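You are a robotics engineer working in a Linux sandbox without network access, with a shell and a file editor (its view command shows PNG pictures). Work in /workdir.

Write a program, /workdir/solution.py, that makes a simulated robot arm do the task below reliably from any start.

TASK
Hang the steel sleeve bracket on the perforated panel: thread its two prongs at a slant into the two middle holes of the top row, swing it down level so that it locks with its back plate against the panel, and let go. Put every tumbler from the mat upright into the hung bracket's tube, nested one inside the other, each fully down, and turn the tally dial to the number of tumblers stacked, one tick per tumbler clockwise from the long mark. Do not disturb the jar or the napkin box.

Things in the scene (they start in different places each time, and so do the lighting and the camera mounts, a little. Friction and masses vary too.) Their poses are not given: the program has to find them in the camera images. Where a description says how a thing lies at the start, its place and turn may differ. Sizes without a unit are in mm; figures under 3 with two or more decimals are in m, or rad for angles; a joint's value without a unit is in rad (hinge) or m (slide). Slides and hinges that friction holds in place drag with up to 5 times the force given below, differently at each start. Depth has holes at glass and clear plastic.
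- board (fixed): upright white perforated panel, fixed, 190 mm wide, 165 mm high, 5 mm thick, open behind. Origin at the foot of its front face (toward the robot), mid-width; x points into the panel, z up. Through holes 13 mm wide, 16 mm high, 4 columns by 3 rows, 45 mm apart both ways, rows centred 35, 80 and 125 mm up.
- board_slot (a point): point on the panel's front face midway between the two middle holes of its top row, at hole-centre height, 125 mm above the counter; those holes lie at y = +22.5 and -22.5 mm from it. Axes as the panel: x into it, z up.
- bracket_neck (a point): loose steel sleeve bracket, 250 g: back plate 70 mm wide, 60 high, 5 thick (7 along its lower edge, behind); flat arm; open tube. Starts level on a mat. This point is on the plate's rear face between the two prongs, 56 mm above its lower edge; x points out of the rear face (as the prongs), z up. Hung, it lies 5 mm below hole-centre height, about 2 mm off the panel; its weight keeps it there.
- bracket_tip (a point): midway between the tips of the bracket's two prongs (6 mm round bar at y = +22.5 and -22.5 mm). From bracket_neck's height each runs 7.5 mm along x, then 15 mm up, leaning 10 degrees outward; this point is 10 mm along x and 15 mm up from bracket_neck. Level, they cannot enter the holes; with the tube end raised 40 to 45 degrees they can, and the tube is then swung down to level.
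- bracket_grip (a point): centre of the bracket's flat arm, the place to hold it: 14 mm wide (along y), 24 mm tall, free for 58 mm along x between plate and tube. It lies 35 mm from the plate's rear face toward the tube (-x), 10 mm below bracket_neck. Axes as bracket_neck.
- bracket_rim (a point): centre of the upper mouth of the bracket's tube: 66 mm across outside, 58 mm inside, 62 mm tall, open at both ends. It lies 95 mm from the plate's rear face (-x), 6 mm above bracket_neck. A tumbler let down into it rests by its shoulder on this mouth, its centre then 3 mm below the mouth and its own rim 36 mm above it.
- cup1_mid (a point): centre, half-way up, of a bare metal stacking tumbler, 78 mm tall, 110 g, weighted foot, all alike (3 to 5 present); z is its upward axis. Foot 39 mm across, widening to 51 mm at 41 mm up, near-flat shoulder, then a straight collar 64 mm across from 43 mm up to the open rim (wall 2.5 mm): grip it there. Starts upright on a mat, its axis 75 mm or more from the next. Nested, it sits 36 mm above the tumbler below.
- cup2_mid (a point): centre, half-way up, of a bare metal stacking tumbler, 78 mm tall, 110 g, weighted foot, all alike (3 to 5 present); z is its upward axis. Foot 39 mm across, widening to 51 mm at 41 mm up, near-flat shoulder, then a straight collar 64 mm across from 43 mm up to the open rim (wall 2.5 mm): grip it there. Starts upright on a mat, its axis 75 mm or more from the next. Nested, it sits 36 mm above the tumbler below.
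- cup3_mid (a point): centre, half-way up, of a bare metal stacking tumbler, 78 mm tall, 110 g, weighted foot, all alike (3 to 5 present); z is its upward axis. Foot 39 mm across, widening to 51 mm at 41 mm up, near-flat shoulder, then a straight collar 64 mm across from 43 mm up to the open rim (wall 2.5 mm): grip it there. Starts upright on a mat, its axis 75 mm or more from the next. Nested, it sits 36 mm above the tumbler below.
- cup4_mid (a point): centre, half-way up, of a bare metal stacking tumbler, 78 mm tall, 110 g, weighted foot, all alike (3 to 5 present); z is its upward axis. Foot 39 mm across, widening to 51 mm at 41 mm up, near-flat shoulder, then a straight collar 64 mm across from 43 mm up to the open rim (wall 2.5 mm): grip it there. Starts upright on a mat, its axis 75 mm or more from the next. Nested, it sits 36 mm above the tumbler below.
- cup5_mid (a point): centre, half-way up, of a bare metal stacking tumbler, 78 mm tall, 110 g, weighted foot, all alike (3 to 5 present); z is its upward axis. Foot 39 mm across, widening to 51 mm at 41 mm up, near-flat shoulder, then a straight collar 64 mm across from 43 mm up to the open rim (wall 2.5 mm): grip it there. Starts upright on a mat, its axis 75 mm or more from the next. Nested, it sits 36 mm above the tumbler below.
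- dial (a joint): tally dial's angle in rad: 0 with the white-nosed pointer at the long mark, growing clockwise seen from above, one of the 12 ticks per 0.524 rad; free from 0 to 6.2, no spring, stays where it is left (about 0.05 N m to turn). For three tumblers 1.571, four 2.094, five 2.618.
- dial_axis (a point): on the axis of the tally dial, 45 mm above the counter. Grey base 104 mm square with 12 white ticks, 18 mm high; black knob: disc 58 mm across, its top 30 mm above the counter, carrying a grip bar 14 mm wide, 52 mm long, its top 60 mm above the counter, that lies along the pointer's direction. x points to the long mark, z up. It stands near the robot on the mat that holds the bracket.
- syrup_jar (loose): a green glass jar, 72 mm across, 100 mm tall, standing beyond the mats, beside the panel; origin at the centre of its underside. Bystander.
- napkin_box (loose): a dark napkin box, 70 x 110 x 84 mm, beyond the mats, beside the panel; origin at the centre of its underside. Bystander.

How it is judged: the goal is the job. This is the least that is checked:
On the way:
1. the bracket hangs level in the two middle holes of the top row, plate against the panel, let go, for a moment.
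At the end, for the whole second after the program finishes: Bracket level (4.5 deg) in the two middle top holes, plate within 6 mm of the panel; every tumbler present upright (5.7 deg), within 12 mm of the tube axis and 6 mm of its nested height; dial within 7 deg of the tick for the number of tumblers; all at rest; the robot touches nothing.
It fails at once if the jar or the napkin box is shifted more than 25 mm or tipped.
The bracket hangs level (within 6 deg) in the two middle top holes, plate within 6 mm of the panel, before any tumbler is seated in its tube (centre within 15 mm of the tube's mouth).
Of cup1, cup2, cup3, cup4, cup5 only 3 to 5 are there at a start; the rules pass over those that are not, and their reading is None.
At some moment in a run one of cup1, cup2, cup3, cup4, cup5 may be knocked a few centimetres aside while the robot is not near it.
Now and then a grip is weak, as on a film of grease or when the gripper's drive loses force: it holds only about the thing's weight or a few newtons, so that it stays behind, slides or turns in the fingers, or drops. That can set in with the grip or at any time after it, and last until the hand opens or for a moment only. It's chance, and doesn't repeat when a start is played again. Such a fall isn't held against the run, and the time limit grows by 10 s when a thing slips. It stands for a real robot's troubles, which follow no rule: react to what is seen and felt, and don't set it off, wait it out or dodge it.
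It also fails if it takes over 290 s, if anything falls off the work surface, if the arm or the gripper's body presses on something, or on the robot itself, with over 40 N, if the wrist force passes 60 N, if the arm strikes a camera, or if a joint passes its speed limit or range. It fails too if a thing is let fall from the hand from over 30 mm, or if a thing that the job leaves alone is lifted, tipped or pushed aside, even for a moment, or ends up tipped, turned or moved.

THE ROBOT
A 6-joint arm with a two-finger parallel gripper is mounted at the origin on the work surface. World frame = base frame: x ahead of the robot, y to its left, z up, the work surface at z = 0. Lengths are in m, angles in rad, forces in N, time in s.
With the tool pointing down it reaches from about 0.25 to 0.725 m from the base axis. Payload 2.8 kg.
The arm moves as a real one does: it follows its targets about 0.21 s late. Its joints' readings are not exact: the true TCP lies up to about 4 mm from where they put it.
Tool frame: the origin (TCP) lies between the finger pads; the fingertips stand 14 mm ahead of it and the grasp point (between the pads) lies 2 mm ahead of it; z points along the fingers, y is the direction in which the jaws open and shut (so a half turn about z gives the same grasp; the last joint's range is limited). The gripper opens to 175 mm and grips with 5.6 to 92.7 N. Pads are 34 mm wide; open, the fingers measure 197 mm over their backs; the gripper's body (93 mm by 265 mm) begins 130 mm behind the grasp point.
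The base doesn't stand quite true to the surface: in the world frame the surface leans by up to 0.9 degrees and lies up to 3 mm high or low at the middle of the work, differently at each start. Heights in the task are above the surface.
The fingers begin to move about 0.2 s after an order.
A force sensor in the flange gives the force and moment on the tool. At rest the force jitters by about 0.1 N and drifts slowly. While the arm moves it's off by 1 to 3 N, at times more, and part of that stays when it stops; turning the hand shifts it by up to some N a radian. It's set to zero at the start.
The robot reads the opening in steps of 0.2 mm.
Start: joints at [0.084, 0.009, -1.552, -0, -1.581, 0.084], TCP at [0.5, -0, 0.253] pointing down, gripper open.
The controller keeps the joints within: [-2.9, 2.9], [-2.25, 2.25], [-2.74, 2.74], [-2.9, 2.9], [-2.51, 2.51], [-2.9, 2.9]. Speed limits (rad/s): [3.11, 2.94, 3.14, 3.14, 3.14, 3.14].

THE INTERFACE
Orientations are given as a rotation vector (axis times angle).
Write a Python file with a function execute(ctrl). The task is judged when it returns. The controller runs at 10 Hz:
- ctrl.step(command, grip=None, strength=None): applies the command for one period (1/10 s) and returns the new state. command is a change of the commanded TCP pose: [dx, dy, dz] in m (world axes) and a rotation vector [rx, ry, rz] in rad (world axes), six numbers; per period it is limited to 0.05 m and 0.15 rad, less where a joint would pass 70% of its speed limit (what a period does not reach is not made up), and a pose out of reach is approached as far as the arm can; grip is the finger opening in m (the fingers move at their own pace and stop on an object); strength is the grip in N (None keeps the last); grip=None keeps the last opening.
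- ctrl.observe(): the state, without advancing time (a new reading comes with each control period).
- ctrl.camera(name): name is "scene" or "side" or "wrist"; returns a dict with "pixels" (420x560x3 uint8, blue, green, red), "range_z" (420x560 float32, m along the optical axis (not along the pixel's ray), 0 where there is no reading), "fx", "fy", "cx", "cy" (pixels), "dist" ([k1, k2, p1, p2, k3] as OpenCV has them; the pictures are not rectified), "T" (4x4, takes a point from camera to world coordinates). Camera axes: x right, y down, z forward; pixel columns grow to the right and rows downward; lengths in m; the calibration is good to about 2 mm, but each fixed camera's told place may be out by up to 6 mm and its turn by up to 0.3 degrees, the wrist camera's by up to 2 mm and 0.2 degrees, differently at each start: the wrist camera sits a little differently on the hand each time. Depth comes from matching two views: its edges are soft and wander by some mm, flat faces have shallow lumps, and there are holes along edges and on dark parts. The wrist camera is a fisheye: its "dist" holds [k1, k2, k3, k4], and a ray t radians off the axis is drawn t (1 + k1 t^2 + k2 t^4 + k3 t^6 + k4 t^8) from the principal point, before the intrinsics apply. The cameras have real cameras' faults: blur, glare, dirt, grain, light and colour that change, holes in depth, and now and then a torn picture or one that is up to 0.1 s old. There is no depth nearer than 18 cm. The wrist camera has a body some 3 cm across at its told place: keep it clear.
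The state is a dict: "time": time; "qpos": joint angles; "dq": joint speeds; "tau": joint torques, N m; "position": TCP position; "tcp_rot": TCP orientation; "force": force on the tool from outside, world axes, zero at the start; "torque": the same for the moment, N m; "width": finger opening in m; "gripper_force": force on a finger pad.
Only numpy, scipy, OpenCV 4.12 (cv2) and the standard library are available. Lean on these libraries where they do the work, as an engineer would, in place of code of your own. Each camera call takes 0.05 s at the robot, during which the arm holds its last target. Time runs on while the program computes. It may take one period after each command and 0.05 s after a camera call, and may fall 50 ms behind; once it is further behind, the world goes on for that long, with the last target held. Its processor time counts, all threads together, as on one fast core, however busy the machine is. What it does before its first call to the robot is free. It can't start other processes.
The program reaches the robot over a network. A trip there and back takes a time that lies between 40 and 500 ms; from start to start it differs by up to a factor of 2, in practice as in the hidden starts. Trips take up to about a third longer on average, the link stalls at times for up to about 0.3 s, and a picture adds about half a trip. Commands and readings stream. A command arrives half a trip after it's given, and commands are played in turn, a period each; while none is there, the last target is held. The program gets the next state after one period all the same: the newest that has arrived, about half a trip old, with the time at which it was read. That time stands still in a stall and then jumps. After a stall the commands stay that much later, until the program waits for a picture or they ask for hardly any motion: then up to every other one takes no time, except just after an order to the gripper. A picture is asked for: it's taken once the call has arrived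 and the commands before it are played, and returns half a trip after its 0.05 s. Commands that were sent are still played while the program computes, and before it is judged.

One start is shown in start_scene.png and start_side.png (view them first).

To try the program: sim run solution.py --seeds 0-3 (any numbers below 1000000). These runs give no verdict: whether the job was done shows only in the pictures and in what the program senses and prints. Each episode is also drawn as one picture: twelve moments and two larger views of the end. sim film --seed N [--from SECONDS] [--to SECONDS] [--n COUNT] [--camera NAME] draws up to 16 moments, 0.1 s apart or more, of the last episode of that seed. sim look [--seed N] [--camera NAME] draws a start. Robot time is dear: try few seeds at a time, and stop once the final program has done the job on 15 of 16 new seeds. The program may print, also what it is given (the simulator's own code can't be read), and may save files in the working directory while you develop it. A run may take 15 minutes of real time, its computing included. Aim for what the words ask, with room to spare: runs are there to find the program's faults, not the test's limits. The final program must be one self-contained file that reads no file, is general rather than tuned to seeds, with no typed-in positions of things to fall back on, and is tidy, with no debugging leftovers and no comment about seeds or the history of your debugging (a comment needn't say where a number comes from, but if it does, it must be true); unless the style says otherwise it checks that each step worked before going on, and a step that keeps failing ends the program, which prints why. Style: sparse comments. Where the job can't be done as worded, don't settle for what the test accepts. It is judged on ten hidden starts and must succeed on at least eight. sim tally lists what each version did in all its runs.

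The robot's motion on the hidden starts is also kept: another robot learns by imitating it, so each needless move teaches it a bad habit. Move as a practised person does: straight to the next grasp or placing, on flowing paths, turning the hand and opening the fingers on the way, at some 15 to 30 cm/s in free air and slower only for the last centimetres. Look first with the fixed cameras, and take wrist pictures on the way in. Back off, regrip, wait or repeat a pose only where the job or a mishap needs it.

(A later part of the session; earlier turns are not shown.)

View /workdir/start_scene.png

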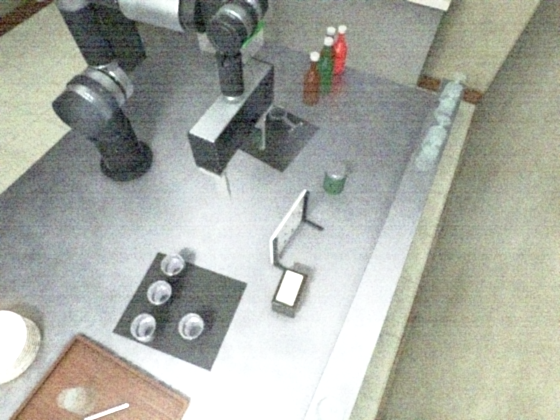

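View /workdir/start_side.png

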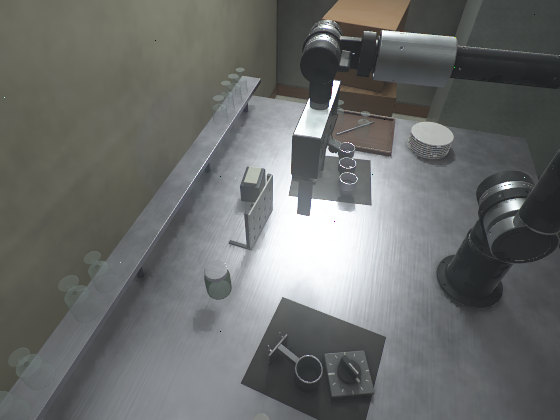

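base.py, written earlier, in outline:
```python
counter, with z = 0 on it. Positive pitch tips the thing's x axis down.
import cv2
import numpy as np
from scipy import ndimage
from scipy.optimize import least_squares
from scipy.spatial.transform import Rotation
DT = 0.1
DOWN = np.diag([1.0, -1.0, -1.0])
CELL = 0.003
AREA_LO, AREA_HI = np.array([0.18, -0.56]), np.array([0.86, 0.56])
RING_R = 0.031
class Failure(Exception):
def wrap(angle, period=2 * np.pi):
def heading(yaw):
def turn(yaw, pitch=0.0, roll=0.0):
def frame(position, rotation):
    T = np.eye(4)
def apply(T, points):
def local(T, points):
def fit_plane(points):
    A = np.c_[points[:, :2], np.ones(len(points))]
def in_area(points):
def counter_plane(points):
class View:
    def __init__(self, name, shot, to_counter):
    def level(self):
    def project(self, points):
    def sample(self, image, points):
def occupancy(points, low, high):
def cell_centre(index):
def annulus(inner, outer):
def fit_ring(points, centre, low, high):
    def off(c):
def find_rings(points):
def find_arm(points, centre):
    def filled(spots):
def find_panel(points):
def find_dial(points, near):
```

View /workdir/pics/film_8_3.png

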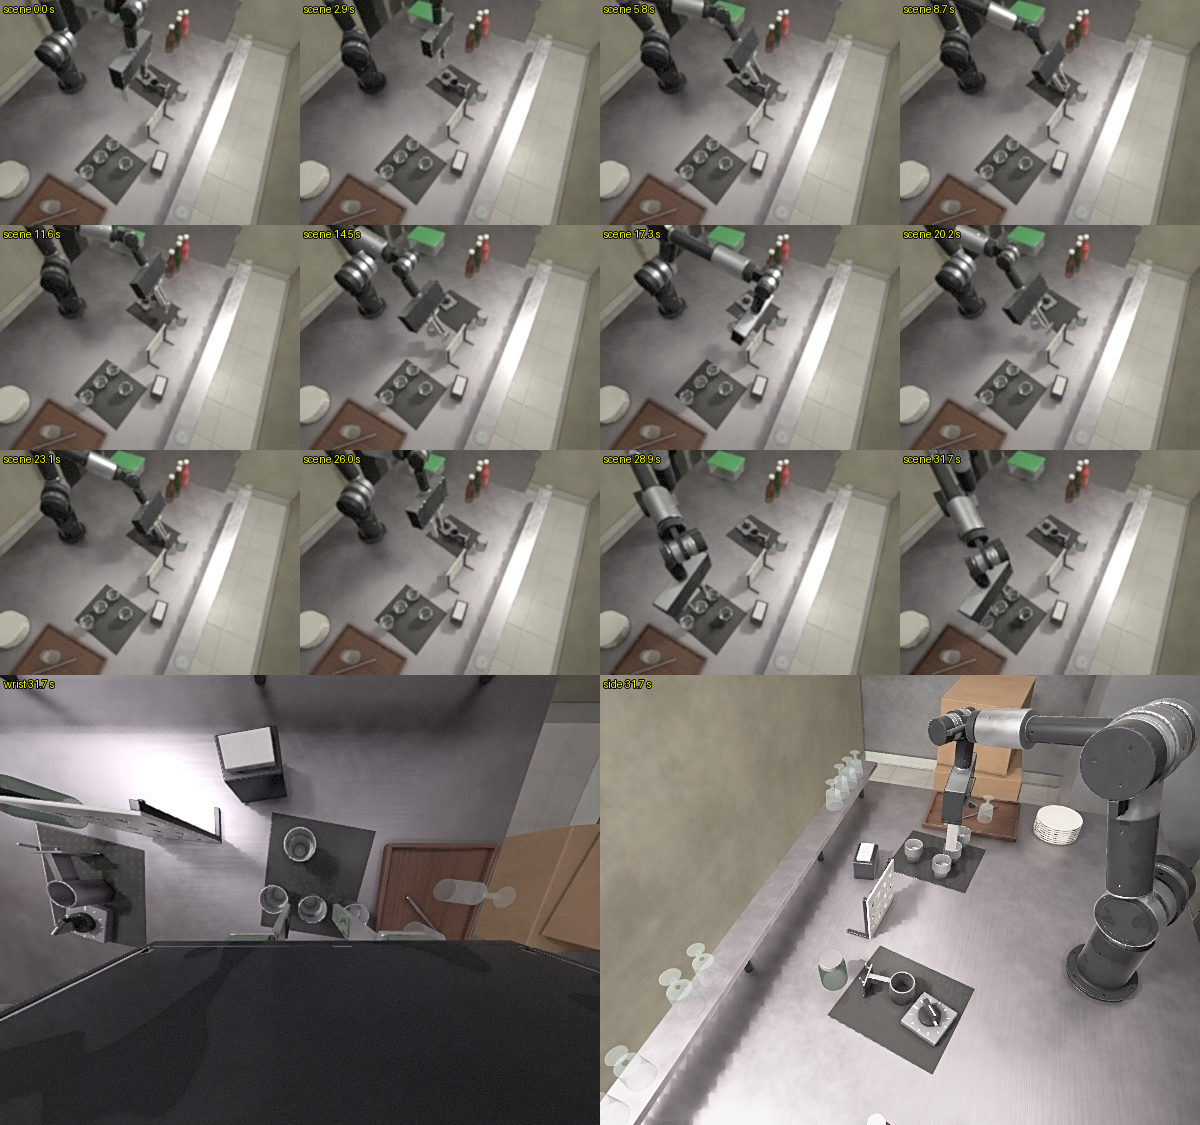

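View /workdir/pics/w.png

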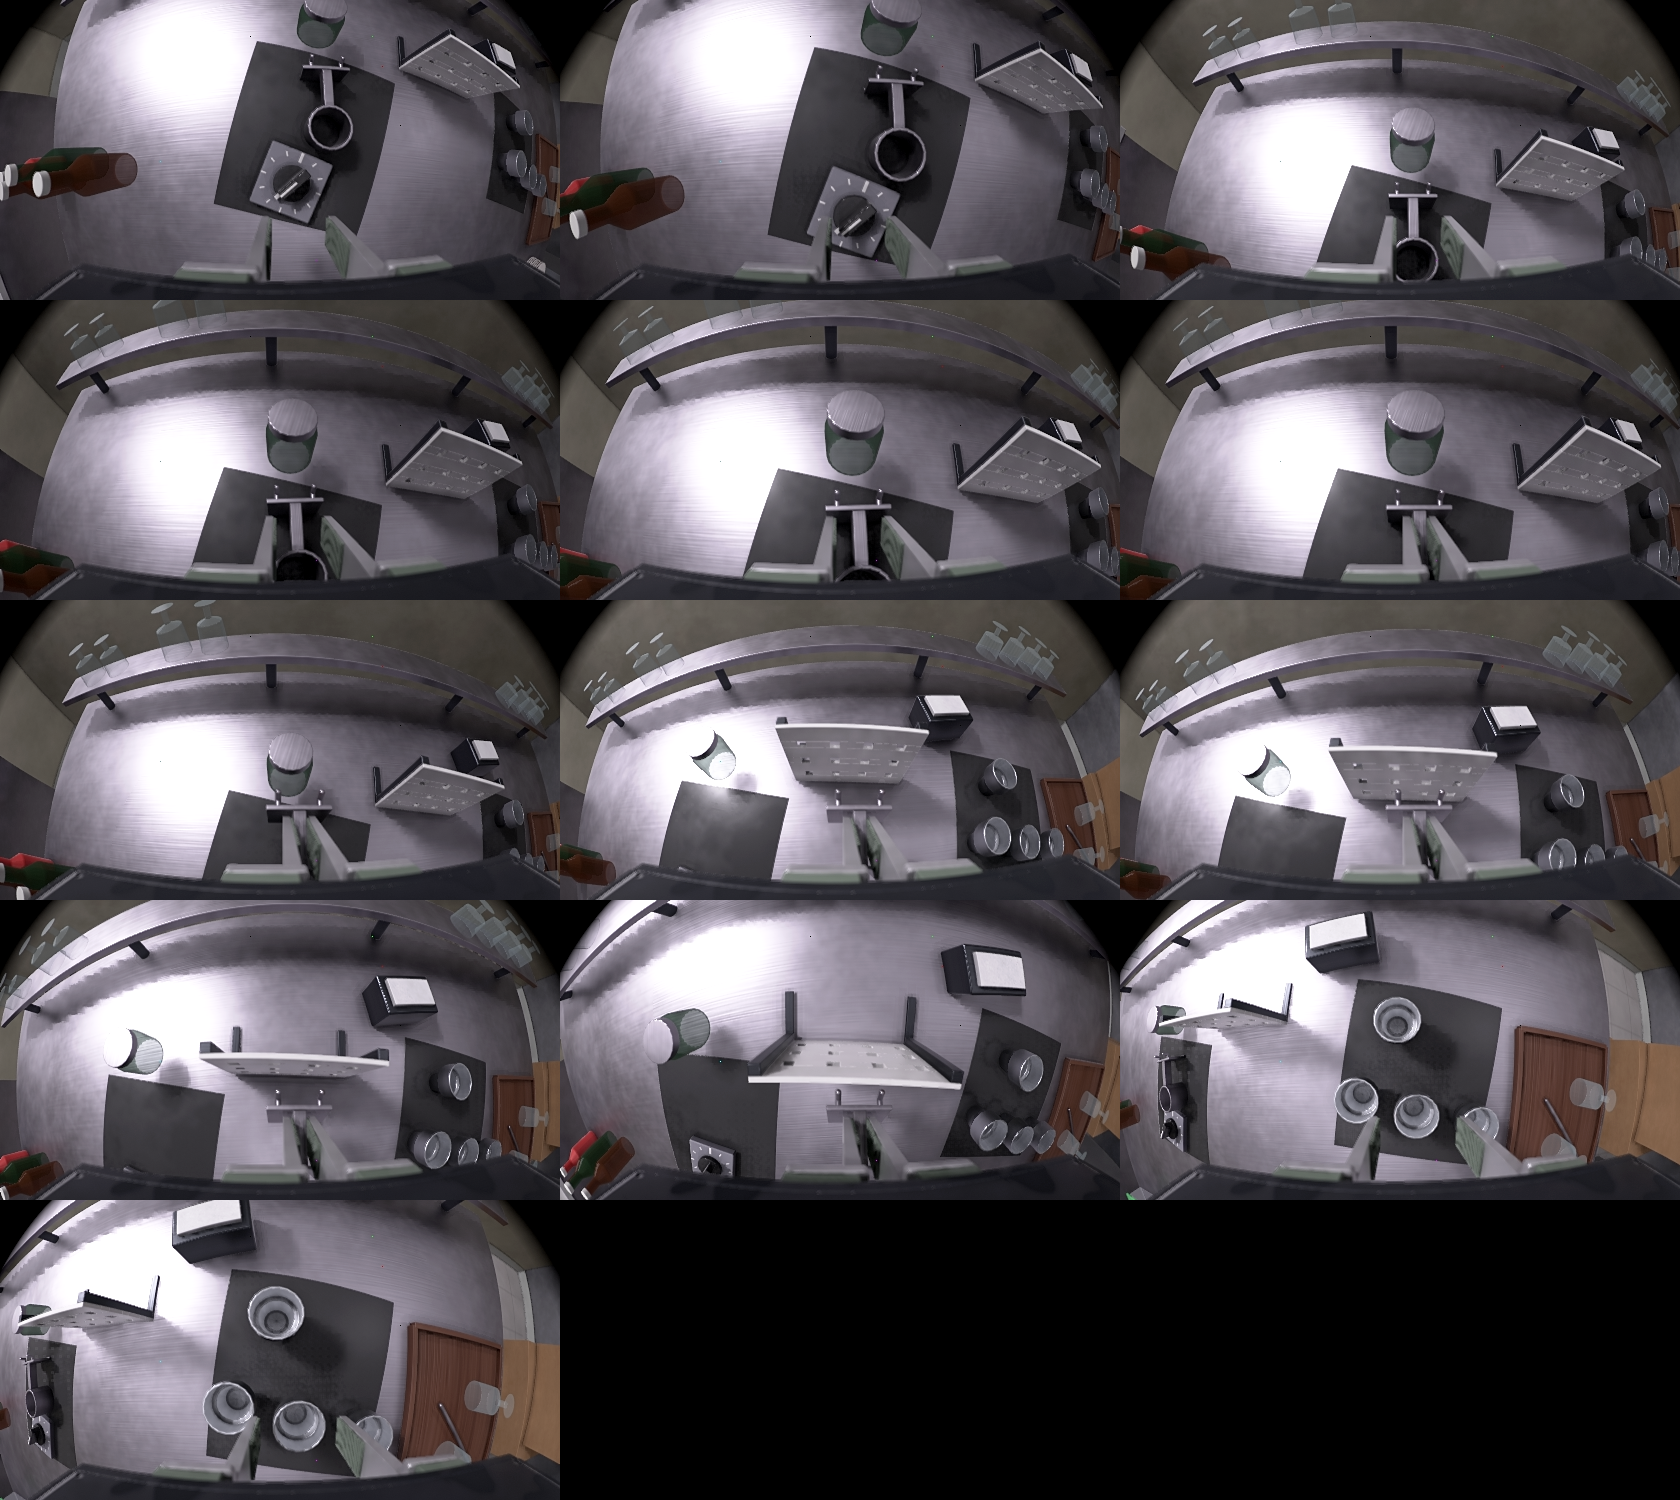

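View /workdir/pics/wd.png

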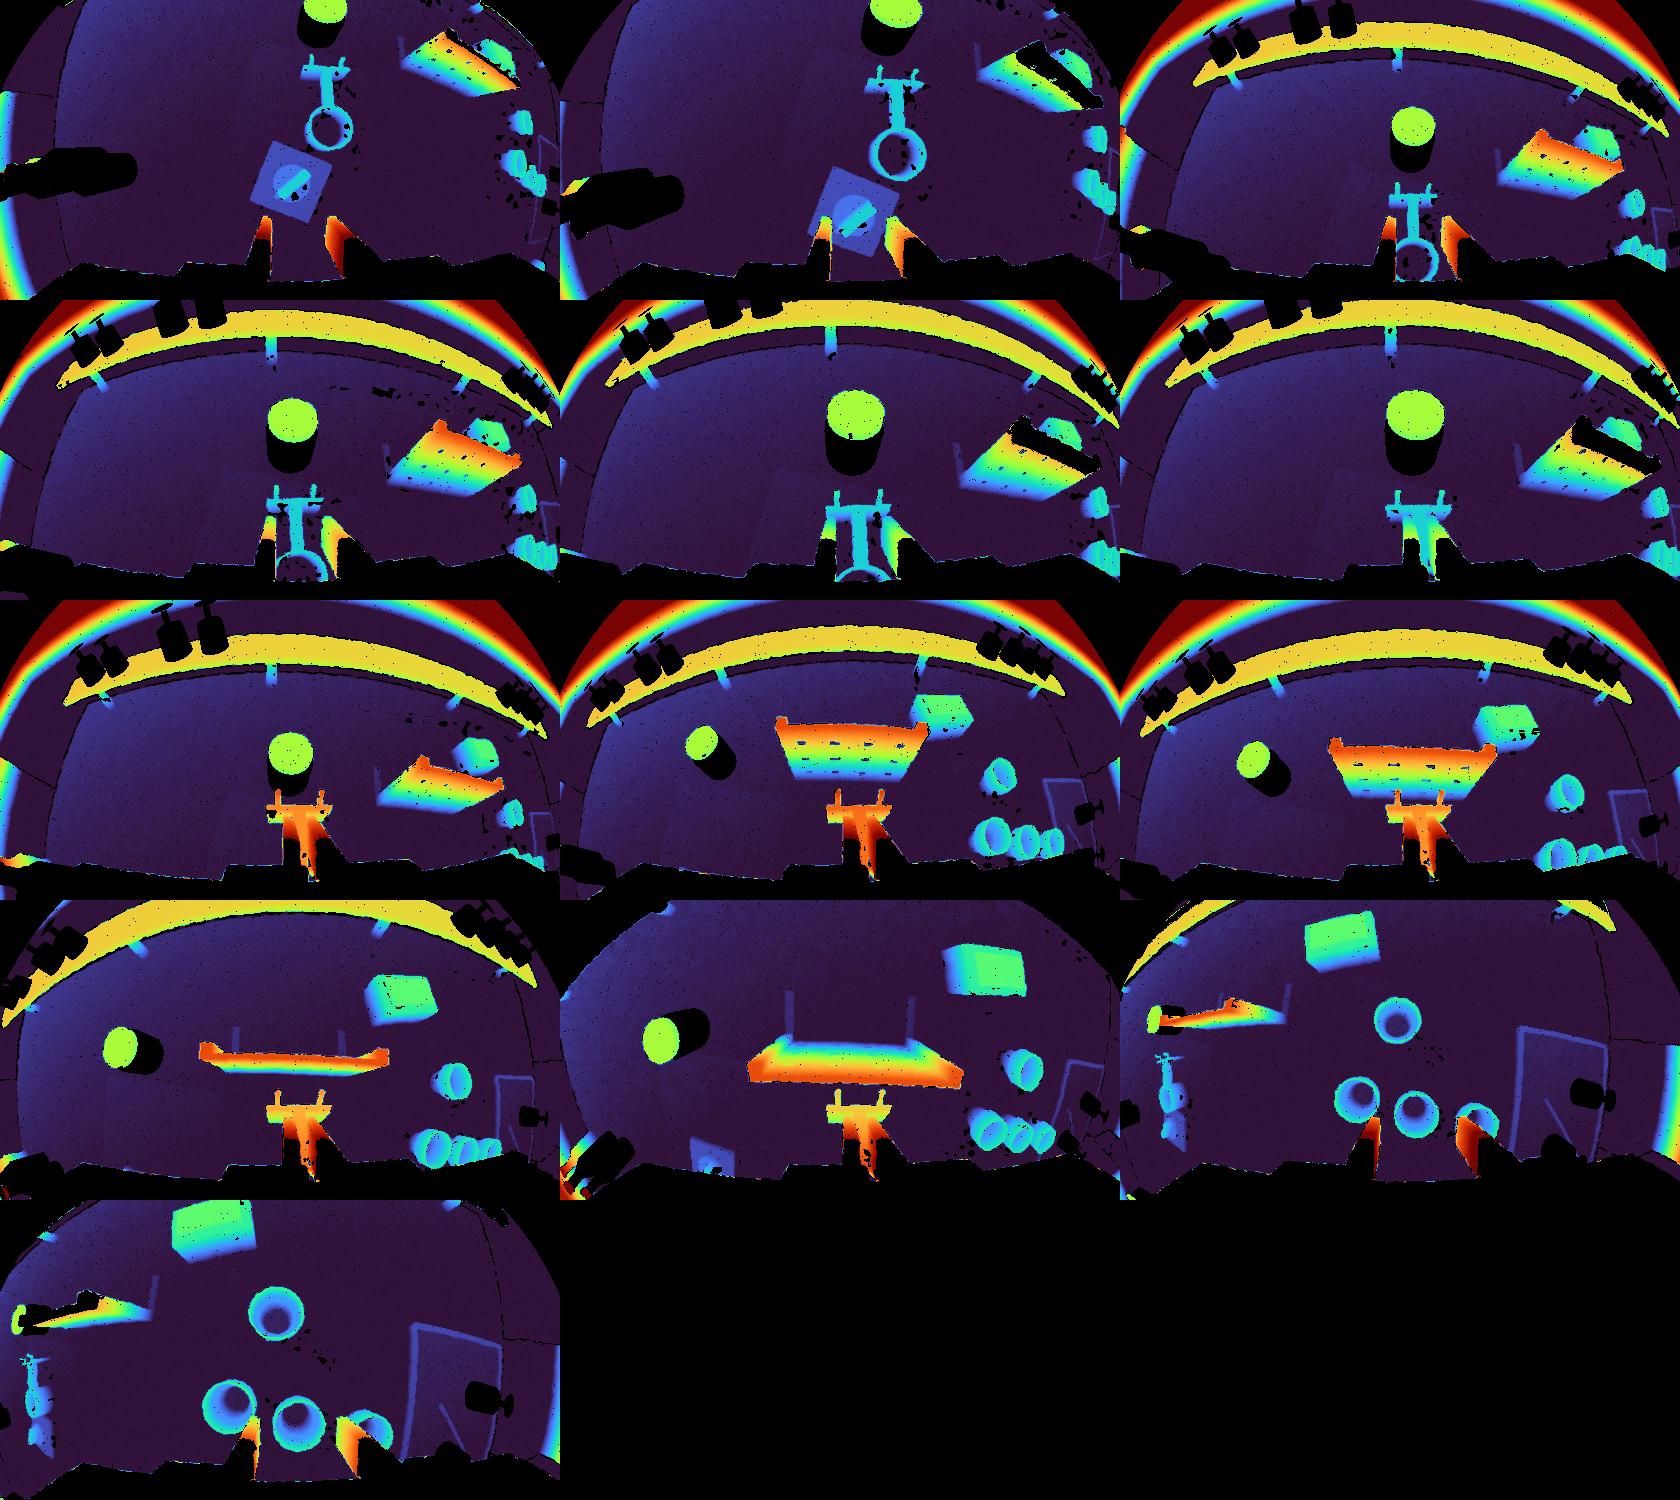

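```bash
cd /workdir; cat > t2.py <<'E'
from base import *
import pickle
np.set_printoptions(precision=2,suppress=True,linewidth=200)
Q=[];TT=[]
for f in ('0.83788','0.86068'):
    ev=pickle.load(open('data/run_%s.pkl'%f,'rb'))
    p=np.array([.49967,0,.25191]); R=Rotation.from_rotvec(ev[0][3]['tcp_rot'])
    for e in ev:
        if e[0]=='step':
            p=p+e[1][:3]; R=Rotation.from_rotvec(e[1][3:])*R; s=e[4]; Q.append(s['qpos']); TT.append(frame(s['position'],Rotation.from_rotvec(s['tcp_rot']).as_matrix()))
            if e[2]==0: print('   close',round(s['time'],2),s['width'],s['gripper_force'],s['force'])
        elif e[1]=='wrist':
            s=e[3]; Rm=Rotation.from_rotvec(s['tcp_rot']); Tt=frame(s['position'],Rm.as_matrix())
            print(round(s['time'],2),(s['position']-p)*1e3,np.degrees((Rm*R.inv()).as_rotvec()),s['force'],s['torque'],round(s['width']*1e3,1),round(s['gripper_force'],1),(np.linalg.inv(Tt)@e[2]['T'])[:3,3]*1e3,s['qpos'])
Q=np.array(Q);TT=np.array(TT)
def fk(q,k):
    def Rr(a,t): return frame([0,0,0],Rotation.from_euler(a,t).as_matrix())
    def Tr(*v): return frame(v,np.eye(3))
    return Rr('z',q[0])@Tr(k[0],0,k[1])@Rr('y',-q[1])@Tr(k[2],k[3],k[4])@Rr('y',q[2]*k[9])@Tr(k[5],0,k[6])@Rr('z',q[3]*k[10])@Tr(0,k[7],0)@Rr('y',q[4]*k[11])@Rr('z',q[5]*k[12])@Tr(0,0,k[8])
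import itertools
for sg in itertools.product((1,-1),repeat=4):
  for s2 in(1,-1):
    idx=range(0,len(Q),12); m=np.array([1,s2,1,1,1,1])
    r=least_squares(lambda k:np.concatenate([fk(Q[i]*m,np.r_[k,sg])[:3,3]-TT[i][:3,3] for i in idx]),[0,.2,0,0,.4,0,.4,0,.3],max_nfev=10)
    if r.cost<1e-3: print(sg,s2,r.cost,r.x*1000,fk(Q[0]*m,np.r_[r.x,sg]),np.abs(fk(Q[200]*m,np.r_[r.x,sg])[:3,2]-TT[200][:3,2]).max())
E
python3 t2.py
cat > t3.py <<'E'
from base import *
import pickle
def plot(ps,a,b,xr,yr,k=6):
    im=np.zeros((int((yr[1]-yr[0])*k),int((xr[1]-xr[0])*k),3),np.uint8)
    for g in range(-200,200,10):
        cv2.line(im,(int((g-xr[0])*k),0),(int((g-xr[0])*k),9999),(50+60*(g==0),)*3); cv2.line(im,(0,int((yr[1]-g)*k)),(9999,int((yr[1]-g)*k)),(50+60*(g==0),)*3)
    for p,c in ps:
        for q in p*1e3: cv2.circle(im,(int((q[a]-xr[0])*k),int((yr[1]-q[b])*k)),1,c,-1)
    return im
if __name__=='__main__':
  rows=[]
  for f in ('0.83788','0.86068'):
    ev=pickle.load(open('data/run_%s.pkl'%f,'rb')); cs=[e for e in ev if e[0]=='cam' and e[1]=='wrist']
    e=cs[8]; s=e[3]; Tt=frame(s['position'],Rotation.from_rotvec(s['tcp_rot']).as_matrix()@DOWN@turn(0,np.radians(29)))
    p=View('wrist',e[2],np.linalg.inv(Tt)).points; p=p[np.abs(p).max(1)<.06]
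    ps=[(p[abs(p[:,1])<.006],(0,255,0)),(p[(abs(p[:,1])>.008)&(abs(p[:,1])<.017)],(0,0,255)),(p[abs(p[:,1])>.019],(255,255,0))]
    rows.append(np.hstack([plot(ps,0,2,(-40,60),(-50,50)),plot(ps,1,0,(-50,50),(-40,60)),plot(ps,1,2,(-50,50),(-50,50))]))
  cv2.imwrite('pics/z.png',np.vstack(rows))
E
python3 t3.py
```

View /workdir/pics/z.png

```text
0.11 [ 0.01  0.01 -0.  ] [0. 0. 0.] [ 0.09  0.07 -0.05] [ 0.  0. -0.] 174.9 0.0 [  78.74  -24.5  -228.92] [ 0.08  0.01 -1.55  0.   -1.58  0.08]
3.21 [ 0.59 -0.34  0.82] [ 0.02 -0.08 -0.04] [ 0.3  -0.9  -0.82] [-0.02  0.04 -0.  ] 60.1 0.0 [  78.79  -24.36 -229.  ] [ 0.69 -0.07 -1.84 -0.   -1.35  0.69]
4.25 [0.28 0.04 1.41] [-0.   -0.14  0.04] [-0.61 -0.09 -0.24] [-0.01  0.04 -0.  ] 60.1 0.0 [  78.51  -24.46 -228.91] [ 0.64  0.06 -1.81 -0.   -1.25  0.64]
6.0 [0.27 0.21 0.51] [-0.   -0.02  0.  ] [-0.73 -0.1  -0.68] [-0.05  1.03  0.  ] 50.1 0.0 [  78.78  -24.61 -228.93] [ 0.63 -0.22 -2.16 -0.4  -0.79  0.82]
6.93 [0.24 0.1  1.56] [ 0.03 -0.12  0.02] [-0.8  -0.24 -0.19] [-0.02  1.02  0.  ] 50.1 0.0 [  78.55  -24.39 -228.97] [ 0.61 -0.09 -2.15 -0.46 -0.69  0.91]
8.43 [0.37 0.13 0.98] [ 0.02 -0.09  0.01] [-0.35 -0.92 -0.16] [-0.02  1.02 -0.01] 50.1 0.0 [  78.74  -24.49 -229.  ] [ 0.58  0.01 -2.13 -0.49 -0.6   0.94]
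   close 8.53 0.050076 0.0 [-0.44 -0.64 -0.48]
   close 8.62 0.050076 0.0 [-0.46 -0.35 -0.56]
   close 8.72 0.045864 0.0 [-0.32 -0.38 -0.46]
   close 8.82 0.024648 0.0 [-0.68 -0.32 -0.56]
   close 8.93 0.013728 59.858484864234924 [-0.18 -0.71 -0.61]
   close 9.03 0.013728 59.85688805580139 [-0.45 -0.19 -0.59]
   close 9.12 0.013728 59.85650897026062 [-0.35 -0.23 -0.63]
   close 9.22 0.013728 59.85651612281799 [-0.21 -0.09 -0.71]
   close 9.32 0.013728 59.85659837722778 [-0.48 -0.1  -0.52]
   close 9.42 0.013728 59.856473207473755 [-0.52 -0.15 -0.56]
   close 9.53 0.013728 59.85657870769501 [-0.42 -0.34 -0.64]
   close 9.62 0.013728 59.85645890235901 [-0.25  0.05 -0.62]
10.17 [0.55 0.07 0.83] [ 0.01 -0.1   0.  ] [-0.2  -0.18 -0.55] [-0.09  0.97 -0.  ] 13.7 59.9 [  78.74  -24.5  -228.93] [ 0.58  0.01 -2.13 -0.5  -0.6   0.94]
11.49 [ 0.18 -0.2  -0.09] [-0.03 -0.03 -0.  ] [-0.56 -0.43 -3.63] [-0.01  1.33 -0.  ] 13.7 59.9 [  78.59  -24.41 -228.61] [ 0.59 -0.11 -2.04 -0.39 -0.8   0.81]
13.76 [0.47 0.57 0.56] [-0.01 -0.07  0.05] [ 0.    0.3  -2.54] [0.07 1.31 0.01] 13.7 59.9 [  78.79  -24.6  -228.95] [ 0.05 -0.48 -2.29 -0.07 -0.82  0.16]
14.71 [-0.21  0.06  1.07] [-0.01 -0.09  0.01] [-1.28  0.16 -3.18] [0.07 1.31 0.  ] 13.7 59.9 [  78.24  -24.45 -228.87] [ 0.04 -0.34 -2.2  -0.07 -0.76  0.15]
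16.16 [0.51 0.06 1.16] [-0.01 -0.19  0.01] [-0.21 -0.56 -3.28] [ 0.    0.44 -0.01] 13.7 59.9 [  78.59  -24.47 -228.81] [ 0.01  0.05 -1.76 -0.01 -1.16  0.08]
17.7 [ 0.43 -0.03  1.32] [-0.01 -0.19 -0.  ] [ 0.36 -0.11 -3.32] [-0.06 -0.69 -0.01] 13.7 59.9 [  78.7   -24.48 -228.66] [-0.01  0.54 -1.16  0.02 -1.68  0.06]
29.34 [0.47 0.42 0.96] [-0.01 -0.09  0.03] [-0.41  0.1  -0.39] [-0.02  0.05  0.  ] 85.0 0.0 [  78.72  -24.66 -228.97] [-0.58  0.31 -1.41  0.02 -1.41 -0.58]
30.39 [ 0.21 -0.62  1.26] [-0.02 -0.11 -0.06] [ 0.09 -0.52 -0.6 ] [-0.02  0.04 -0.  ] 85.0 0.0 [  78.77  -24.48 -229.15] [-0.58  0.34 -1.47  0.02 -1.32 -0.58]
0.12 [-0.01  0.01 -0.  ] [0. 0. 0.] [0.18 0.16 0.04] [-0.   -0.   -0.01] 174.9 0.0 [  78.74  -24.49 -228.93] [ 0.08  0.01 -1.55  0.   -1.58  0.08]
2.96 [0.62 0.41 0.68] [ 0.01 -0.07  0.04] [0.76 1.03 0.3 ] [ 0.02 -0.03 -0.  ] 60.1 0.0 [  78.89  -24.64 -229.03] [-0.35 -0.29 -2.02 -0.   -1.42 -0.35]
4.22 [ 0.3  -0.11  0.89] [-0.01 -0.1  -0.01] [0.41 0.19 0.32] [ 0.01 -0.02 -0.  ] 60.1 0.0 [  78.18  -24.37 -229.37] [-0.32 -0.14 -2.   -0.   -1.29 -0.32]
6.88 [0.4  0.08 0.79] [-0.01 -0.08 -0.  ] [ 2.19 -1.59 -1.26] [-0.71  0.66 -0.01] 50.1 0.0 [  78.81  -24.61 -228.88] [-0.6   0.   -1.85  0.52 -1.21 -1.5 ]
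7.87 [ 0.45 -0.35  1.4 ] [ 0.02 -0.1  -0.01] [ 2.55 -1.06 -1.54] [-0.69  0.65 -0.01] 50.1 0.0 [  78.76  -24.52 -229.12] [-0.56  0.07 -1.88  0.54 -1.11 -1.52]
9.34 [ 0.38 -0.17  0.87] [ 0.04 -0.07 -0.01] [ 1.61 -1.45 -0.4 ] [-0.7   0.66 -0.01] 50.1 0.0 [  78.75  -24.5  -229.02] [-0.52  0.13 -1.9   0.56 -1.03 -1.53]
   close 9.44 0.050076 0.0 [ 1.76 -1.25 -0.64]
   close 9.54 0.050076 0.0 [ 1.33 -1.32 -0.33]
   close 9.64 0.048204 0.0 [ 1.75 -1.45 -0.48]
   close 9.74 0.028548 0.0 [ 1.78 -1.61 -0.54]
   close 9.84 0.013728 59.79741632938385 [ 0.99 -1.23  1.46]
   close 9.93 0.013728 59.79730188846588 [ 1.93 -1.32  0.57]
   close 10.03 0.013728 59.79730188846588 [ 1.91 -1.25  0.31]
   close 10.13 0.013728 59.798120856285095 [ 1.85 -1.41  0.38]
   close 10.23 0.013728 59.797443151474 [ 1.89 -1.22  0.32]
   close 10.33 0.013728 59.797929525375366 [ 1.53 -1.51  0.53]
   close 10.43 0.013728 59.798104763031006 [ 1.65 -1.35  0.4 ]
   close 10.54 0.013728 59.79823172092438 [ 1.92 -1.35  0.64]
11.11 [ 0.51 -0.11  0.66] [ 0.03 -0.08 -0.  ] [ 1.85 -1.4   0.3 ] [-0.69  0.52 -0.  ] 13.7 59.8 [  78.74  -24.5  -228.92] [-0.52  0.13 -1.9   0.56 -1.03 -1.53]
12.39 [ 0.06  0.12 -0.25] [ 0.08  0.   -0.01] [ 2.08 -0.76 -3.36] [-0.85  0.84 -0.  ] 13.7 59.8 [  78.56  -24.52 -228.6 ] [-0.52  0.02 -1.82  0.51 -1.19 -1.42]
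14.96 [ 0.35 -0.27  1.36] [ 0.   -0.13 -0.01] [-0.24 -0.02 -3.35] [ 0.15  1.22 -0.01] 13.7 59.8 [  78.7   -24.54 -228.93] [ 0.01 -0.32 -2.15 -0.08 -0.82  0.16]
15.94 [0.05 0.15 1.17] [-0.05 -0.11  0.04] [-0.56  0.5  -3.08] [ 0.16  1.23 -0.01] 13.7 59.8 [  78.3   -24.73 -228.81] [-0.   -0.19 -2.07 -0.08 -0.77  0.15]
17.41 [0.52 0.04 1.2 ] [-0.02 -0.19  0.01] [ 0.09  0.61 -2.4 ] [ 0.06  0.35 -0.01] 13.7 59.8 [  78.58  -24.46 -228.75] [-0.03  0.18 -1.6  -0.01 -1.21  0.09]
18.98 [ 0.44 -0.04  1.38] [-0.02 -0.19 -0.  ] [ 0.73  0.13 -1.25] [-0.07 -0.72 -0.  ] 13.7 59.8 [  78.75  -24.48 -228.57] [-0.05  0.7  -0.94  0.02 -1.77  0.06]
30.55 [ 0.44 -0.56  1.07] [ 0.   -0.11 -0.04] [ 0.27  0.59 -0.5 ] [ 0.03 -0.03  0.  ] 85.0 0.0 [  78.69  -24.31 -229.01] [ 0.46  0.2  -1.53  0.   -1.42  0.46]
31.64 [0.54 0.18 1.22] [ 0.03 -0.11 -0.  ] [-0.17 -0.3   0.47] [-0.02 -0.01 -0.  ] 85.0 0.0 [  78.78  -24.51 -229.14] [ 0.47  0.22 -1.6   0.   -1.32  0.46]
(-1, 1, -1, 1) -1 2.0419510234177604e-19 [  0.   289.03   0.     8.68 351.39  -0.   495.29 -50.44 392.89] [[-1.    0.   -0.    0.5 ]
 [ 0.    1.    0.    0.  ]
 [ 0.    0.   -1.    0.25]
 [ 0.    0.    0.    1.  ]] 1.7607443281164592e-16
(-1, 1, -1, -1) -1 2.0419510234177604e-19 [  0.   289.03   0.     8.68 351.39  -0.   495.29 -50.44 392.89] [[-0.99 -0.17 -0.    0.5 ]
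 [-0.17  0.99  0.    0.  ]
 [ 0.    0.   -1.    0.25]
 [ 0.    0.    0.    1.  ]] 1.7607443281164592e-16
```

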